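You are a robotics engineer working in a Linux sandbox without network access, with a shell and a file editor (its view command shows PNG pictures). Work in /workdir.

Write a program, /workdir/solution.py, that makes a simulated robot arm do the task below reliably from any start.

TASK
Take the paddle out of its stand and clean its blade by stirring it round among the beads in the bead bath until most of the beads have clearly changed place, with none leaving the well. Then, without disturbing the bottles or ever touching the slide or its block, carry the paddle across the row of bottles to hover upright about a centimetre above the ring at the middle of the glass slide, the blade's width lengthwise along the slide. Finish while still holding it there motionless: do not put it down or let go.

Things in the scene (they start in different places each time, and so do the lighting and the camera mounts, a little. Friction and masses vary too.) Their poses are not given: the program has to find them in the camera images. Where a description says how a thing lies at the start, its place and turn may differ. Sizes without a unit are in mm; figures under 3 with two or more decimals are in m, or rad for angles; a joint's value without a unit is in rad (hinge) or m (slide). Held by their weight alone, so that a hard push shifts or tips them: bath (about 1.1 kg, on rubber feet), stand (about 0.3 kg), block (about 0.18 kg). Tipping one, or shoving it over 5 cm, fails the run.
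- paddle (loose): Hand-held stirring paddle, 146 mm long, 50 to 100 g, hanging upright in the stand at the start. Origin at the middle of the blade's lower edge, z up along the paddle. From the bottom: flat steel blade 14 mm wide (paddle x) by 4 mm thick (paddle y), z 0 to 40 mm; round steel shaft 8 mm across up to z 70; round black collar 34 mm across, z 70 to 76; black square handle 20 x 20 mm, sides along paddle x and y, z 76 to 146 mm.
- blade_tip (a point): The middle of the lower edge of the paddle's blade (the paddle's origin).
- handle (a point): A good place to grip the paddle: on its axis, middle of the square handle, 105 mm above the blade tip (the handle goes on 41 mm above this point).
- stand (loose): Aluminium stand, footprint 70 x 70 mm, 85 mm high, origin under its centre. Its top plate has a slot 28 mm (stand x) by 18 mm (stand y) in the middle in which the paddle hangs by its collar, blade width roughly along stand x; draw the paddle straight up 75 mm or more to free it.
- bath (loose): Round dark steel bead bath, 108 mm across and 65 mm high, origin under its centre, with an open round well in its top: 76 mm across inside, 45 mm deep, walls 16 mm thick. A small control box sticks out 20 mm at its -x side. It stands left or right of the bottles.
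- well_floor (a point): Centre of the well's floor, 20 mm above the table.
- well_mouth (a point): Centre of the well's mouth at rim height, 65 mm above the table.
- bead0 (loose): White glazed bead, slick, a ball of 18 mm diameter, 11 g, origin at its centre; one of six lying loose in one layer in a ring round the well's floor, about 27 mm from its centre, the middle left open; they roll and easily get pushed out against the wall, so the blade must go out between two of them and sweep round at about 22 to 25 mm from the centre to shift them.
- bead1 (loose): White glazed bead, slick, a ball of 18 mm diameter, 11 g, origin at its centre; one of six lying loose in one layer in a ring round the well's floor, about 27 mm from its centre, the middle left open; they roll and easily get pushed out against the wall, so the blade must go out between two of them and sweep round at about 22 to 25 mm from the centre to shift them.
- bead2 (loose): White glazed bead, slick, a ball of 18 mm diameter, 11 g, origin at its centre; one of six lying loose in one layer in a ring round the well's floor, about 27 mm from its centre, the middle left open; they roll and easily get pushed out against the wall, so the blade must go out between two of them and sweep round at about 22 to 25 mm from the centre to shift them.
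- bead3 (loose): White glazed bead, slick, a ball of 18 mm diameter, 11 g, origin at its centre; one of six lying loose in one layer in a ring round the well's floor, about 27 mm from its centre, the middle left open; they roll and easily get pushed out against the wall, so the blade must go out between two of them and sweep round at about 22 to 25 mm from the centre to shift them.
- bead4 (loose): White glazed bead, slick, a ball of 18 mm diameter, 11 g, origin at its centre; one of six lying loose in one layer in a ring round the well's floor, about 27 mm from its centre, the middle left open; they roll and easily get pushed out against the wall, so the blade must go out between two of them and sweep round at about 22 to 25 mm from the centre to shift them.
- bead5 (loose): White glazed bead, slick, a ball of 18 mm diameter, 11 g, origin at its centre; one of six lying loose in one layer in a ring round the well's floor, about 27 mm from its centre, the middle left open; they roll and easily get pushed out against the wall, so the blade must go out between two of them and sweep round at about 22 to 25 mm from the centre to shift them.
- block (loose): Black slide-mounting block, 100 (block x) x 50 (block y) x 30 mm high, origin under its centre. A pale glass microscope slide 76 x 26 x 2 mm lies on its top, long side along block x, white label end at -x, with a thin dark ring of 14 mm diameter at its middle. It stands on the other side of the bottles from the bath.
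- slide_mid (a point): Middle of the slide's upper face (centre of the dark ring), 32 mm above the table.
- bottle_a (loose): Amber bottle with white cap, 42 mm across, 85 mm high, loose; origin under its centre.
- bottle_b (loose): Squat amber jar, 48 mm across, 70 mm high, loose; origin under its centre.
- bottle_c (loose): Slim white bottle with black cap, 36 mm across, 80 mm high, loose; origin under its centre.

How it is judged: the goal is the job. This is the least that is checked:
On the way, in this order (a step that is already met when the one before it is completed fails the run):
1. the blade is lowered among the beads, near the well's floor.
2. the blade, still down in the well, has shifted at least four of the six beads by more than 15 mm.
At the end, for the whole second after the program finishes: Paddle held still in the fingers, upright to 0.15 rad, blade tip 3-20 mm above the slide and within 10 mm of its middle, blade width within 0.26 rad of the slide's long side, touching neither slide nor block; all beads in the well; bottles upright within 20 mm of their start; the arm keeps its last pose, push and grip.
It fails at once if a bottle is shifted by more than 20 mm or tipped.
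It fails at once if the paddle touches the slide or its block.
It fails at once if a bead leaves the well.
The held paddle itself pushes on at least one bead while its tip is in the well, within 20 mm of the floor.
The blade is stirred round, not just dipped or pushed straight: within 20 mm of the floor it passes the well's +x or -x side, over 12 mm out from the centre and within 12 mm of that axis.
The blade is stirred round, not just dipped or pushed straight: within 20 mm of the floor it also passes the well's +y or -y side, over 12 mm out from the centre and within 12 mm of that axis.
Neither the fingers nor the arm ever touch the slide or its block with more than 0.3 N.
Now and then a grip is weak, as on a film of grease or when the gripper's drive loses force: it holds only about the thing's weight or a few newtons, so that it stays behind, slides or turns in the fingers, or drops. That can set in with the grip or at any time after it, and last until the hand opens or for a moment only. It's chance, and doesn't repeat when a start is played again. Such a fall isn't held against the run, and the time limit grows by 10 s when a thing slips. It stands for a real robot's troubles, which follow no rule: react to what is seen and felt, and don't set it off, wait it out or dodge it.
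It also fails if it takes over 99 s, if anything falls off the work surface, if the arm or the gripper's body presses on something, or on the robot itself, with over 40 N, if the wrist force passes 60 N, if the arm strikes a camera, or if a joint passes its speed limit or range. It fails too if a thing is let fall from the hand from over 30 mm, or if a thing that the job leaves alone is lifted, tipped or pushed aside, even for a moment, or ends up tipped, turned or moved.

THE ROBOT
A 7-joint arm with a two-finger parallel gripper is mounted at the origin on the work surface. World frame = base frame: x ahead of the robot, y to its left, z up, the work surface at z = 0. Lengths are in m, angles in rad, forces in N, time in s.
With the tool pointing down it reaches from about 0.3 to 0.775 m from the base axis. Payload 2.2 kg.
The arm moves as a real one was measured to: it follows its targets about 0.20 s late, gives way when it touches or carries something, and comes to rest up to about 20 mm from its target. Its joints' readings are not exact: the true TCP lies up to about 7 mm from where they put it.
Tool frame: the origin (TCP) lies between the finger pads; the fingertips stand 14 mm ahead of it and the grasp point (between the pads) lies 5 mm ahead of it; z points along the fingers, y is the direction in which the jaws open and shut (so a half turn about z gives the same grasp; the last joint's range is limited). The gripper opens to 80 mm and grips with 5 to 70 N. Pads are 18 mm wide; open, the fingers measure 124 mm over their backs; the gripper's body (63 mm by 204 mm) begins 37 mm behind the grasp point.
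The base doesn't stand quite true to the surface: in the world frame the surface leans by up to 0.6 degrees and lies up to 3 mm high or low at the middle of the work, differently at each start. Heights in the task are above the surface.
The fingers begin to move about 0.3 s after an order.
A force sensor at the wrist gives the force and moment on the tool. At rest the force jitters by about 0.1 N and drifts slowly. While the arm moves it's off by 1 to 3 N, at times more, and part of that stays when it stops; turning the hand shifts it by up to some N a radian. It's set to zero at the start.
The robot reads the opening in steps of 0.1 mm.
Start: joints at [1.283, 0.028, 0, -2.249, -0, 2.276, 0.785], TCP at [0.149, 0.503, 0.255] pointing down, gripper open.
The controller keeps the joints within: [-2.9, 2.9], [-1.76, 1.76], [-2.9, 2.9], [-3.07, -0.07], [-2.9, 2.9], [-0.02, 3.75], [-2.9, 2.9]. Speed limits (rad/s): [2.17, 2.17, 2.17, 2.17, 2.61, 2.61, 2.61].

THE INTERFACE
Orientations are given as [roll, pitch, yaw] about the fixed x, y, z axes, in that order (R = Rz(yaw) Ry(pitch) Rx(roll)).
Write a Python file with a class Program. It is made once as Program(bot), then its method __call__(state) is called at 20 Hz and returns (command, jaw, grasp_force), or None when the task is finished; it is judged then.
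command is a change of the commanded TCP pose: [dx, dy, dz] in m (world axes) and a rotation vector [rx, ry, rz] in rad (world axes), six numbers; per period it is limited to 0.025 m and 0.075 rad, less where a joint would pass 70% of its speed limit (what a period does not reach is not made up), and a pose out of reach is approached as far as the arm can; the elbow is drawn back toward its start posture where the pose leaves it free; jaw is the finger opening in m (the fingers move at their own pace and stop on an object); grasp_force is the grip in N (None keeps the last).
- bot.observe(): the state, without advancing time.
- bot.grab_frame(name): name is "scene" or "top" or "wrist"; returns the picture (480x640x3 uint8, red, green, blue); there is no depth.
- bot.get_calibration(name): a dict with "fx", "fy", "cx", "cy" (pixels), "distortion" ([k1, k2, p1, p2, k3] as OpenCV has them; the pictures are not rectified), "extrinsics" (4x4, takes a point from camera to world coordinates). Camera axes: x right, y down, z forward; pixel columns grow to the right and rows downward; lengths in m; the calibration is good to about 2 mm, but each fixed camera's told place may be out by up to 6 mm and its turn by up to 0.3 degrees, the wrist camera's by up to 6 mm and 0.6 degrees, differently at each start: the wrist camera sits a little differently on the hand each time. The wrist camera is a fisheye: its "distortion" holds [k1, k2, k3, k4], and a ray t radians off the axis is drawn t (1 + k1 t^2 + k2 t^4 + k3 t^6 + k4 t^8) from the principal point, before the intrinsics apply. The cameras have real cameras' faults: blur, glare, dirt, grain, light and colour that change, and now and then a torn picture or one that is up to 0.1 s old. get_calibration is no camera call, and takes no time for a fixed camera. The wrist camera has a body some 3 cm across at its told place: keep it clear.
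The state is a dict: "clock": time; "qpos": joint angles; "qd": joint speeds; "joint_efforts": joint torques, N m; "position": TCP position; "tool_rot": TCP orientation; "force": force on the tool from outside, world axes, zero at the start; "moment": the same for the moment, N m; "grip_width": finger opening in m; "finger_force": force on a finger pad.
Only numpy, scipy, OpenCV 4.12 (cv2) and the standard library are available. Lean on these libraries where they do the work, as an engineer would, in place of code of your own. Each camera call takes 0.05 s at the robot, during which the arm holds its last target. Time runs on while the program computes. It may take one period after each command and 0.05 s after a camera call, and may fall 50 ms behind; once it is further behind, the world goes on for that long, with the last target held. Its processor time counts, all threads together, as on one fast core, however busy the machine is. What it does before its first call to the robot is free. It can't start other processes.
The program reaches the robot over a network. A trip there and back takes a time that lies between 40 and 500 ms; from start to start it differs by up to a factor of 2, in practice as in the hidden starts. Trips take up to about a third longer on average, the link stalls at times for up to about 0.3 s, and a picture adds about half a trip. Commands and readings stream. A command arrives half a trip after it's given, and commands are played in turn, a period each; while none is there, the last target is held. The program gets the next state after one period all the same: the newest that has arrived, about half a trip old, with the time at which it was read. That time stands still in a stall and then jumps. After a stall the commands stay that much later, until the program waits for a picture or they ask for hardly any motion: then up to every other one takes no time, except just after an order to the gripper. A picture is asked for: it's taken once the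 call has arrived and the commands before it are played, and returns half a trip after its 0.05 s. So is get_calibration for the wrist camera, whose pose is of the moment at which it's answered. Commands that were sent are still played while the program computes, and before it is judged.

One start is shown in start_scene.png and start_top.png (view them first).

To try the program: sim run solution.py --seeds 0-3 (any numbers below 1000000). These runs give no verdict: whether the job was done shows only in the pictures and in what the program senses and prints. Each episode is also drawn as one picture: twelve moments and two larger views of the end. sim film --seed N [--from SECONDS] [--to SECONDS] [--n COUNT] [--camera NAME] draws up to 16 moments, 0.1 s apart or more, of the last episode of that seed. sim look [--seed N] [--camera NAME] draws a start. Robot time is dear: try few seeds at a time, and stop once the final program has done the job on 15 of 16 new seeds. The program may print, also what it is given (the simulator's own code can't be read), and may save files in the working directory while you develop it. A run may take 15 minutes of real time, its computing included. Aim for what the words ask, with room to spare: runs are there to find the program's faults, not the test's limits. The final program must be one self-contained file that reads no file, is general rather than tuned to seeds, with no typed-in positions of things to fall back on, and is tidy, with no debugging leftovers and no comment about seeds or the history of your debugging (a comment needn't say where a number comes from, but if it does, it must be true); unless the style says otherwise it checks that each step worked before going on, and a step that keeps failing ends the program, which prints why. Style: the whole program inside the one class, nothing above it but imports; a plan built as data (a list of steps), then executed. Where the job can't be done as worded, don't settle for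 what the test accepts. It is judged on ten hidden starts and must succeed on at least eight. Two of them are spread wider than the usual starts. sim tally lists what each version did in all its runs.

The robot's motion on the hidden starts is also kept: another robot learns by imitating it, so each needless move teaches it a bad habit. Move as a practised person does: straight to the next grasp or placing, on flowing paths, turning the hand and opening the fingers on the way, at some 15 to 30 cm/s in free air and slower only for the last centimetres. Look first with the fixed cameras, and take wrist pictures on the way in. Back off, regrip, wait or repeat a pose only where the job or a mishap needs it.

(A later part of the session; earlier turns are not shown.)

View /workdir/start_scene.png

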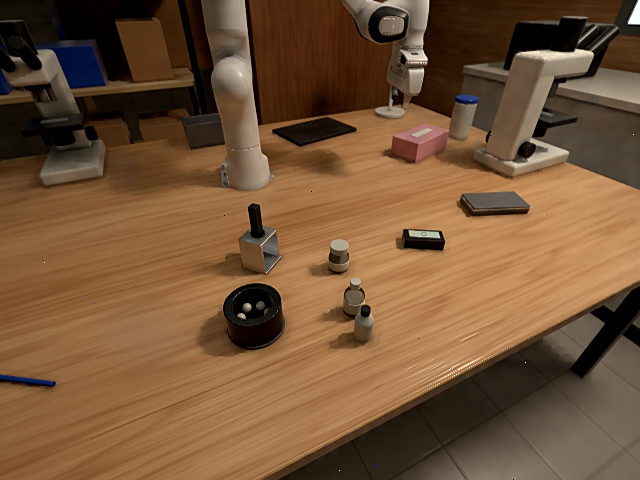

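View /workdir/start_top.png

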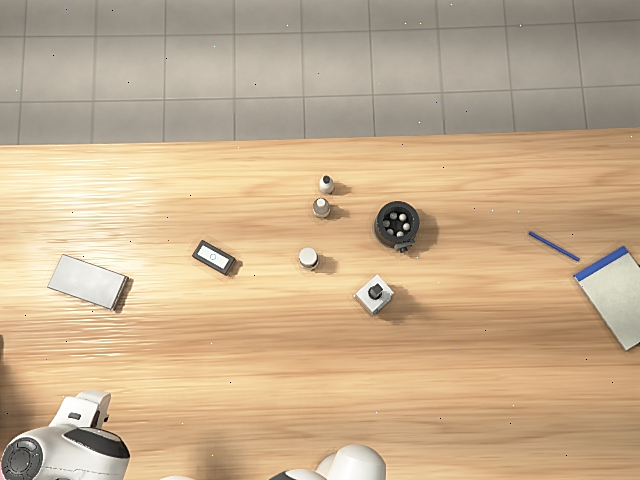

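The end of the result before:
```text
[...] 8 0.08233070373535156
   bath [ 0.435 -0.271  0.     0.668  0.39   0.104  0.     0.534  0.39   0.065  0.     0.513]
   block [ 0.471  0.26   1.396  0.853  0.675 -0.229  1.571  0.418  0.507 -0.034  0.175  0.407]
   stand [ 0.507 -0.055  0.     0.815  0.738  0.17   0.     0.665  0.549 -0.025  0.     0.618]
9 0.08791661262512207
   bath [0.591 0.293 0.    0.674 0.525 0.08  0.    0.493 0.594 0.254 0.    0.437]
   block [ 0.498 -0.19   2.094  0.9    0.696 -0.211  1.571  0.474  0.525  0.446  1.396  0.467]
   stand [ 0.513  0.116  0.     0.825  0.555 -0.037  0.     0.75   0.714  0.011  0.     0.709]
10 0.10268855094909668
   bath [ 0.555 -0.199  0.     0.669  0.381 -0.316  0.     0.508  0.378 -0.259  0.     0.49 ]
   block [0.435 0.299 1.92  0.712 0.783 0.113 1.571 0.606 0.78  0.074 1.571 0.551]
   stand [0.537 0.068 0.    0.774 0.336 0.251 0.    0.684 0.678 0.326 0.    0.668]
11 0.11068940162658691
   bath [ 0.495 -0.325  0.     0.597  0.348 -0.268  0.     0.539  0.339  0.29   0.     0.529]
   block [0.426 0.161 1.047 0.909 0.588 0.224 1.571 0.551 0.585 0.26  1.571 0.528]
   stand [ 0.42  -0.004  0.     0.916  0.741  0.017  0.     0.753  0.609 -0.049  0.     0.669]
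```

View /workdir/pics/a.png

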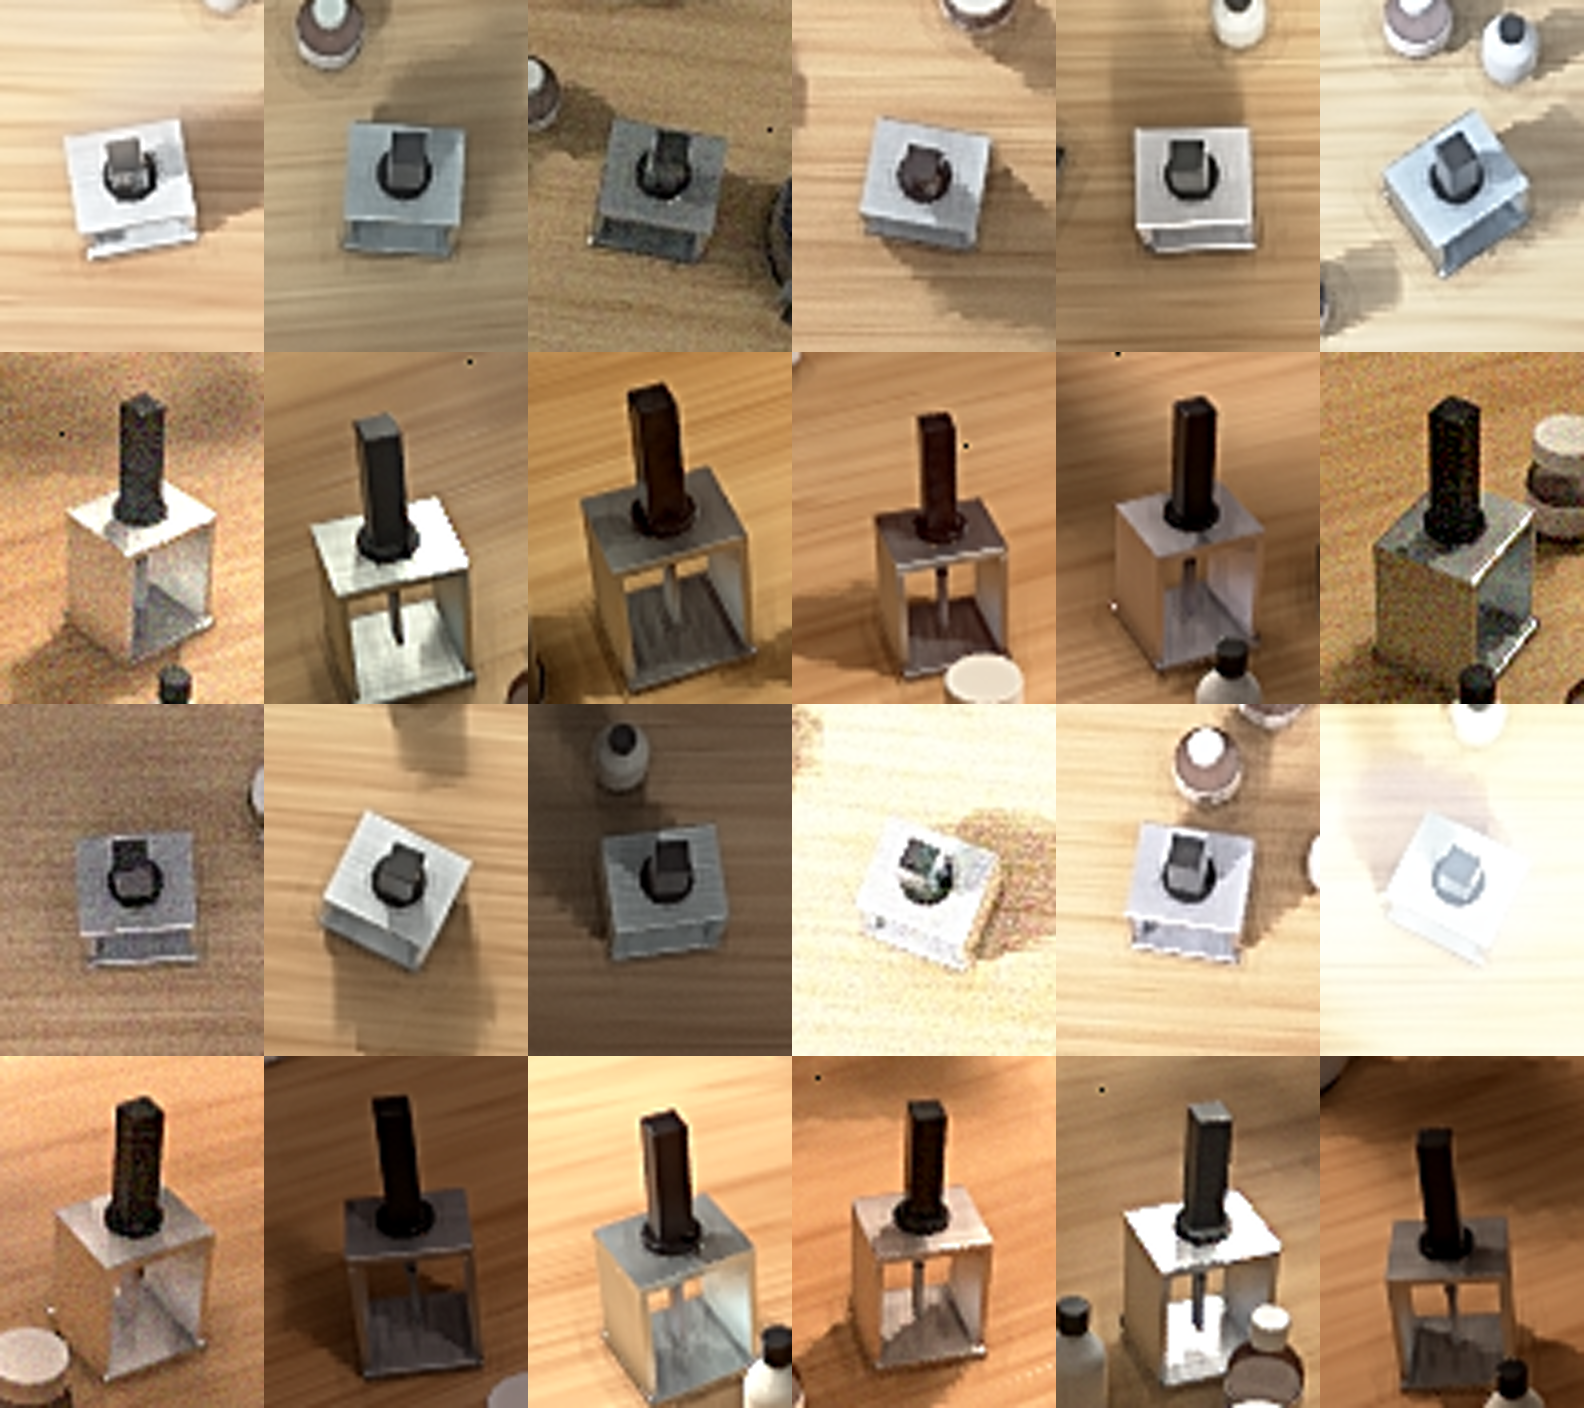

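```bash
cd /workdir; cat > ex1.py <<'E'
import numpy as np, cv2, pickle, time
from scipy.spatial.transform import Rotation as R
class Program:
    def __init__(s,bot):
        s.bot=bot; s.g=s.run(); s.log=[]; s.pics=[]; s.jaw=.08
    def __call__(s,st):
        s.st=st
        c=next(s.g,None)
        if c is None:
            pickle.dump((s.log,s.pics),open('data/ex1.pkl','wb')); return None
        s.log.append((st,s.p.copy(),s.r.as_rotvec()))
        return c,s.jaw,30
    def to(s,p,r):
        c=np.r_[p-s.p,(r*s.r.inv()).as_rotvec()]; s.p=p; s.r=r; return c
    def move(s,p,yaw,T):
        p0,r0=s.p,s.r; w=(R.from_euler('xyz',[np.pi,0,yaw])*r0.inv()).as_rotvec();n=int(T*20)
        for i in range(1,n+1):
            u=i/n;u=u**3*(10-15*u+6*u*u)
            yield s.to(p0+(np.array(p)-p0)*u,R.from_rotvec(w*u)*r0)
    def wait(s,T):
        for i in range(int(T*20)): yield np.zeros(6)
    def pic(s,names=('wrist',)):
        for n in names:
            a=s.bot.observe();im=s.bot.grab_frame(n);b=s.bot.observe();c=s.bot.get_calibration(n)
            s.pics.append((n,im,a,b,c))
    def run(s):
        s.p=np.array([0.149, 0.503, 0.255]); s.r=R.from_euler('xyz',[np.pi,0,1.283])
        s.pic(('top','scene'))
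        s.jaw=.05
        yield from s.move([.489,.065,.23],1.57,3); yield from s.wait(1.5); s.pic()
        yield from s.move([.489,.065,.195],1.57,.8); yield from s.wait(1.); s.pic(('wrist','scene'))
        yield from s.move([.552,-.238,.2],1.0,2); yield from s.wait(1.); s.pic()
        for d in ([.003,0,0],[.006,0,0],[.003,0,0],[0,0,0],[0,.003,0],[0,.006,0],[0,.003,0],[0,0,0],[0,0,-.003],[0,0,-.006],[0,0,0]):
            yield from s.move(np.array([.552,-.238,.2])+d,1.0,.2); yield from s.wait(.6)
        c=s.p.copy()
        yield from s.move(c+[.024,0,0],1.0,.6)
        for T in (4,2.5):
          for i in range(int(T*20*1.25)):
            s.a=getattr(s,'a',0)+2*np.pi/T/20
            yield s.to(c+.024*np.array([np.cos(s.a),np.sin(s.a),0]),s.r)
        yield from s.wait(.5)
        yield from s.move([.516,.2,.22],-.5,2.5); yield from s.wait(1.); s.pic()
        yield from s.move([.516,.2,.165],-.5,1); yield from s.wait(1.5); s.pic()
E
sim run ex1.py --seeds 4; python3 -c "import matplotlib; print(matplotlib.__version__)"
```

```text
seed 4: ran (37.47 s)
  peaks (forces smoothed over 0.04 s; joint_speed as a share of its limit): {'wrist_N': 0.76, 'joint_speed': 0.67}
seed 4 drawn, picture: /workdir/pics/film_13_4.png
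1 run
Traceback (most recent call last):
  File "<string>", line 1, in <module>
    import matplotlib; print(matplotlib.__version__)
    ^^^^^^^^^^^^^^^^^
ModuleNotFoundError: No module named 'matplotlib'
```

```bash
cd /workdir; cat > plot.py <<'E'
import cv2,numpy as np
def plot(fn,t,panels,W=1600,H=230):
    out=[];cols=[(200,0,0),(0,150,0),(0,0,220),(0,0,0),(180,0,180),(0,160,200),(120,120,120)]
    for name,Y in panels:
        Y=np.array(Y,float).reshape(len(t),-1);im=np.full((H,W,3),255,np.uint8);lo,hi=np.nanmin(Y),np.nanmax(Y)+1e-9
        fx=lambda a:60+(a-t[0])/(t[-1]-t[0])*(W-70);fy=lambda a:H-15-(a-lo)/(hi-lo)*(H-30)
        for s in np.arange(np.ceil(t[0]),t[-1]):cv2.line(im,(int(fx(s)),0),(int(fx(s)),H),(230,)*3);cv2.putText(im,'%d'%s,(int(fx(s)),H-2),0,.4,0)
        st=10**np.floor(np.log10((hi-lo)/3));st*=[k for k in(1,2,5,10) if (hi-lo)/st/k<9][0]
        for v in np.arange(np.ceil(lo/st)*st,hi,st):cv2.line(im,(55,int(fy(v))),(W,int(fy(v))),(220,)*3);cv2.putText(im,'%.4g'%round(v,6),(0,int(fy(v))+4),0,.4,0)
        for k in range(Y.shape[1]):cv2.polylines(im,[np.c_[fx(t),fy(Y[:,k])].round().astype(np.int32)],0,cols[k%7],1,cv2.LINE_AA)
        cv2.putText(im,name,(70,14),0,.5,0);im[-1]=0;out.append(im)
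    cv2.imwrite(fn,np.vstack(out))
E
cat > an1.py <<'E'
import pickle,numpy as np,cv2
from plot import plot
from scipy.spatial.transform import Rotation as R
np.set_printoptions(precision=4,suppress=True,linewidth=200)
log,pics=pickle.load(open('data/ex1.pkl','rb'))
t=np.array([l[0]['clock'] for l in log]);P=np.array([l[0]['position'] for l in log]);C=np.array([l[1] for l in log])
E=np.array([(R.from_euler('xyz',l[0]['tool_rot'])*R.from_rotvec(l[2]).inv()).as_rotvec() for l in log])
n=np.arange(len(t))*.05
print(np.diff(t)[:100])
plot('pics/a.png',n,[('P-C',np.clip((P-C)*1000,-15,15)),('rot',np.clip(E,-.04,.04)),('xy',np.clip(np.c_[P,C]-[.552,-.238,.2]*2,-.03,.03)*1000),('F',[l[0]['force'] for l in log]),('M',[l[0]['moment'] for l in log]),('dt',np.clip(np.gradient(t),0,.2))])
for n_,im,a,b,c in pics: print(n_,a['clock'],b['clock'],b['position'])
W=[p[1][:,:,::-1] for p in pics if p[0]=='wrist']
cv2.imwrite('pics/b.png',np.vstack([np.hstack([cv2.resize(w[150:370,190:450],None,fx=3,fy=3,interpolation=cv2.INTER_CUBIC) for w in W[i:i+2]]) for i in (0,2)]))
E
python3 an1.py
```

View /workdir/pics/a.png

View /workdir/pics/b.png

```text
[0.4667 0.0416 0.0667 0.05   0.05   0.0417 0.0583 0.0333 0.0667 0.0417 0.0583 0.05   0.05   0.05   0.05   0.0333 0.0584 0.05   0.05   0.05   0.0583 0.0417 0.05   0.05   0.0583 0.0333 0.0667 0.0417
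 0.05   0.0583 0.05   0.05   0.05   0.0417 0.0583 0.0417 0.05   0.05   0.0583 0.0417 0.0583 0.0417 0.0583 0.05   0.05   0.05   0.0417 0.0583 0.0417 0.05   0.0583 0.0417 0.0416 0.0667 0.0417 0.05
 0.05   0.0583 0.0417 0.05   0.0583 0.05   0.05   0.0417 0.0583 0.0333 0.0667 0.05   0.05   0.05   0.0417 0.     0.     0.     0.     0.2583 0.0417 0.05   0.0583 0.05   0.05   0.0417 0.05   0.0583
 0.05   0.05   0.05   0.05   0.05   0.05   0.6333 0.05   0.0417 0.05   0.0583 0.05   0.05   0.0417 0.05   0.0583]
top 0.0 0.1833 [0.1483 0.501  0.2515]
scene 0.1833 0.4167 [0.1483 0.501  0.2515]
wrist 4.925 5.375 [0.4806 0.0636 0.2261]
wrist 7.3 7.5583 [0.4851 0.0642 0.1914]
scene 7.6917 7.9417 [0.4851 0.0642 0.1914]
wrist 10.9417 11.1833 [ 0.5474 -0.2345  0.1939]
wrist 32.8167 33.0667 [0.5106 0.1974 0.2143]
wrist 35.6917 35.9583 [0.5121 0.1976 0.1606]
```

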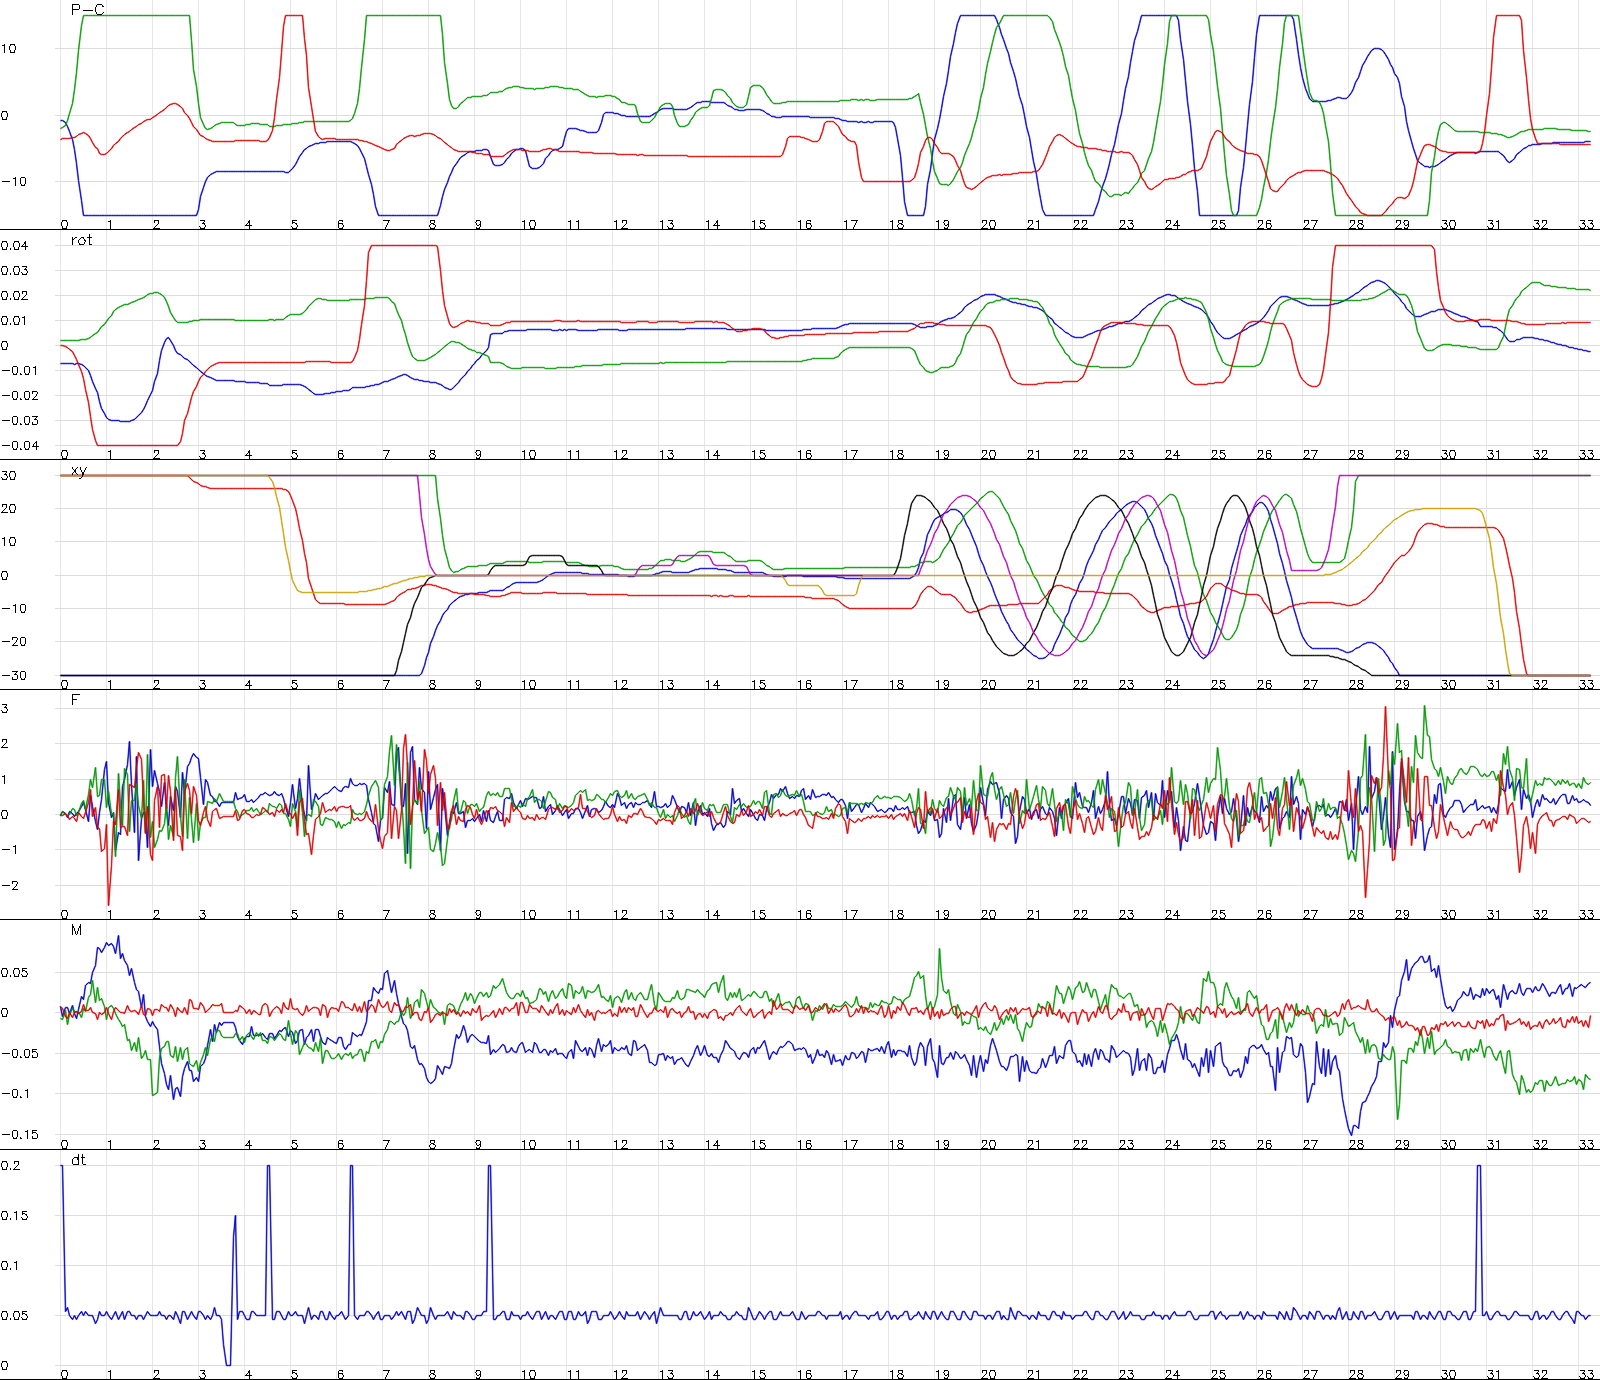

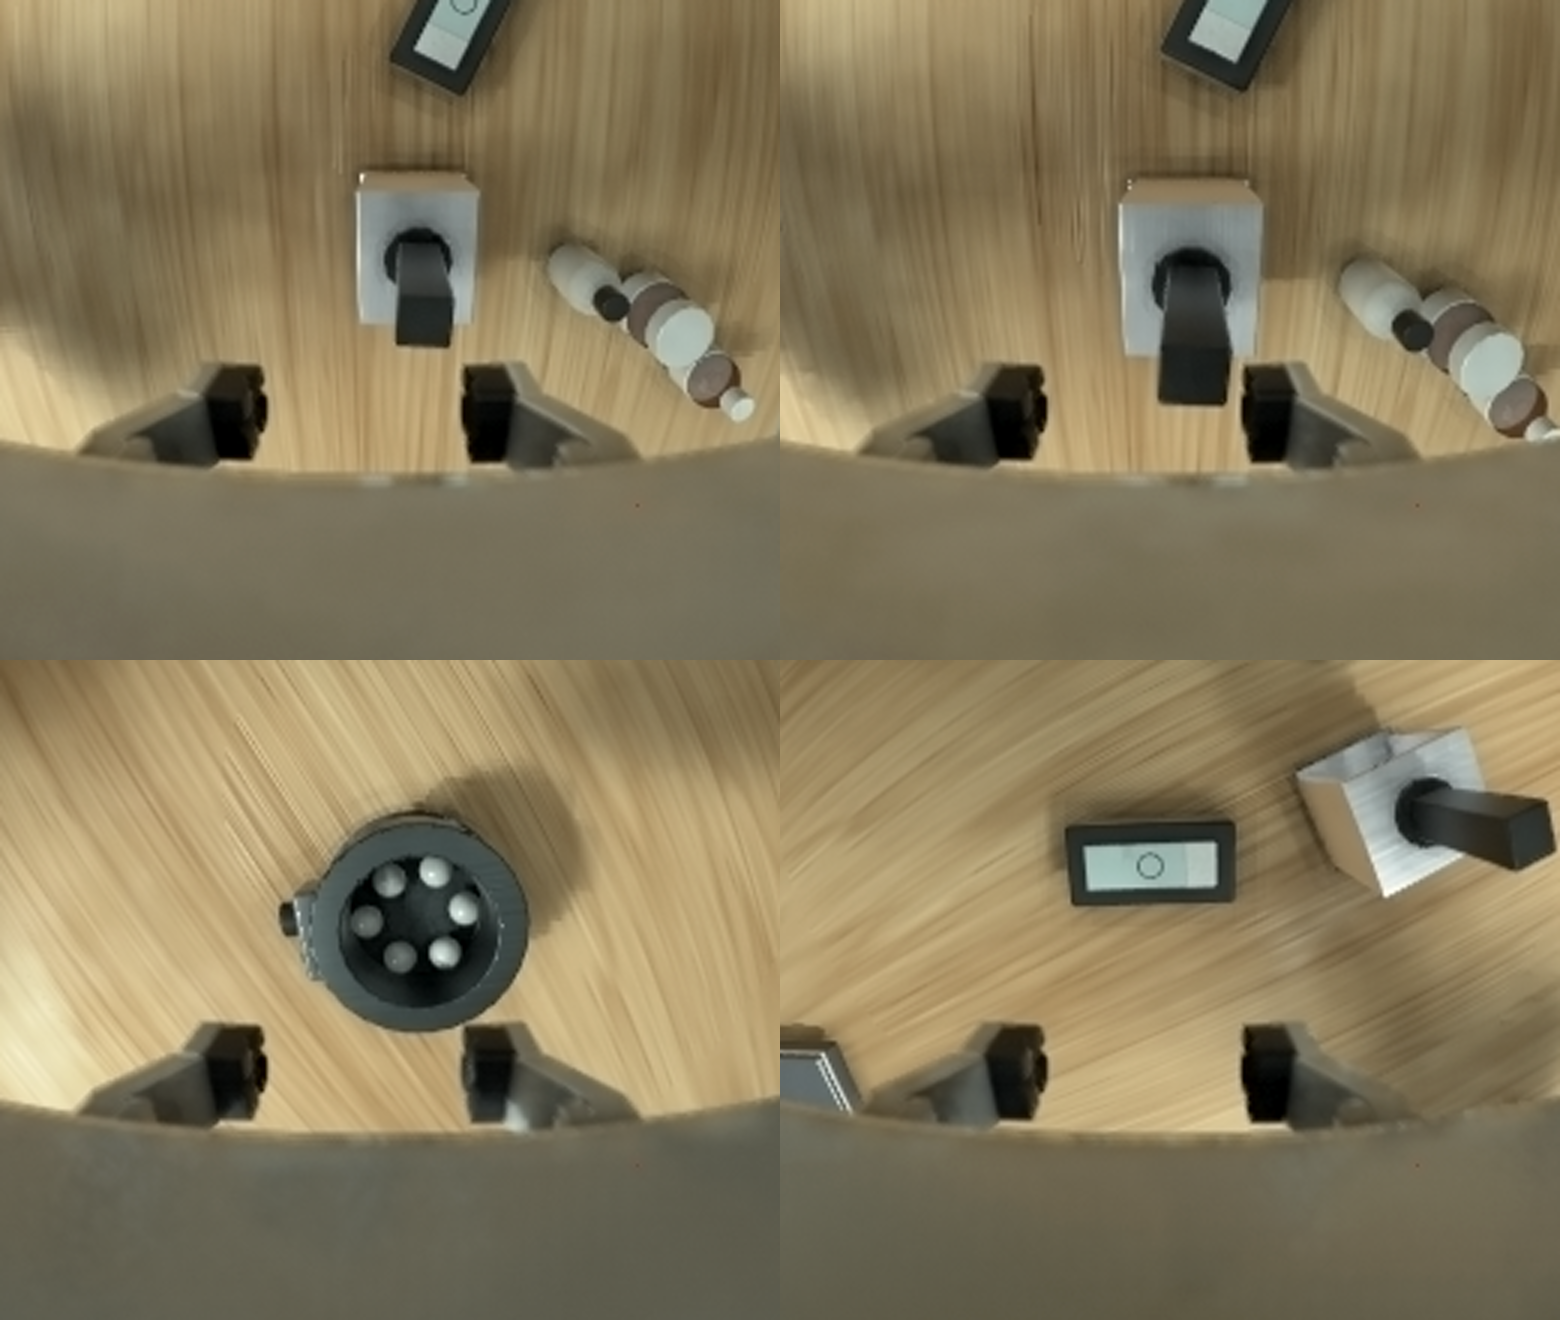

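```bash
cd /workdir; cat > kin.py <<'E'
import numpy as np
from scipy.spatial.transform import Rotation as R
DH=[(0,.333,0),(0,0,-1),(0,.316,1),(.0825,0,1),(-.0825,.384,-1),(0,0,1),(.088,0,1)]
def fk(q,L=.2104):
    T=np.eye(4);Z=[];O=[]
    for (a,d,s),t in zip(DH,q):
        c=1-abs(s);ct,st=np.cos(t),np.sin(t)
        T=T@np.array([[ct,-st,0,a],[st*c,ct*c,-s,-s*d],[st*s,ct*s,c,c*d],[0,0,0,1]]);Z.append(T[:3,2]);O.append(T[:3,3])
    h=.5**.5
    T=T@np.array([[h,h,0,0],[-h,h,0,0],[0,0,1,L],[0,0,0,1]])
    Z=np.array(Z);O=np.array(O)
    return T,np.vstack([np.cross(Z,T[:3,3]-O).T,Z.T])
E
cat > an2.py <<'E'
import pickle,numpy as np,cv2
from plot import plot
from kin import *
np.set_printoptions(precision=4,suppress=True,linewidth=200)
log,pics=pickle.load(open('data/ex1.pkl','rb'))
for l in log[::100]:
    T,J=fk(l[0]['qpos']);print(T[:3,3]-l[0]['position'],(R.from_matrix(T[:3,:3])*R.from_euler('xyz',l[0]['tool_rot']).inv()).as_rotvec(),l[0]['qpos'])
q0=np.array([1.283, 0.028, 0, -2.249, -0, 2.276, 0.785]);print(fk(q0)[0])
Q=np.array([l[0]['qpos'] for l in log]);n=np.arange(len(Q))*.05
q=q0.copy();QC=[]
for l in log:
    for k in range(3):
        T,J=fk(q);e=np.r_[l[1]-T[:3,3],(R.from_rotvec(l[2])*R.from_matrix(T[:3,:3]).inv()).as_rotvec()]
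        Jp=np.linalg.pinv(J);q=q+Jp@e+(k==0)*.05*(np.eye(7)-Jp@J)@(q0-q)
    QC.append(q)
QC=np.array(QC)
plot('pics/a.png',n,[('q%d'%j,np.c_[Q[:,j],QC[:,j]]) for j in range(7)],H=200)
E
python3 an2.py
```

View /workdir/pics/a.png

```text
[-0.     -0.     -0.0048] [0. 0. 0.] [ 1.2829  0.0291  0.0001 -2.2545  0.      2.276   0.7854]
[-0.0001 -0.0001 -0.0048] [0. 0. 0.] [ 0.3704 -0.0255 -0.2353 -2.4025 -0.028   2.3632 -0.6224]
[ 0.      0.     -0.0048] [-0. -0.  0.] [-0.2649  0.3153 -0.1445 -2.0294  0.0755  2.3462 -0.6793]
[ 0.      0.     -0.0048] [-0. -0.  0.] [-0.3697  0.3216 -0.033  -2.0179  0.0264  2.3427 -0.6405]
[-0.0001  0.0001 -0.0048] [ 0. -0.  0.] [-0.3765  0.3285  0.0056 -2.0128  0.0155  2.3214 -0.6045]
[-0.      0.     -0.0048] [ 0. -0.  0.] [-0.4282  0.2859 -0.0125 -2.0615  0.0128  2.337  -0.6485]
[-0.      0.0001 -0.0048] [ 0. -0.  0.] [ 0.1996  0.1486  0.1715 -2.2113 -0.0166  2.3629  1.6483]
[[ 0.2835  0.959  -0.0003  0.149 ]
 [ 0.959  -0.2835 -0.001   0.5032]
 [-0.001  -0.     -1.      0.2497]
 [ 0.      0.      0.      1.    ]]
```

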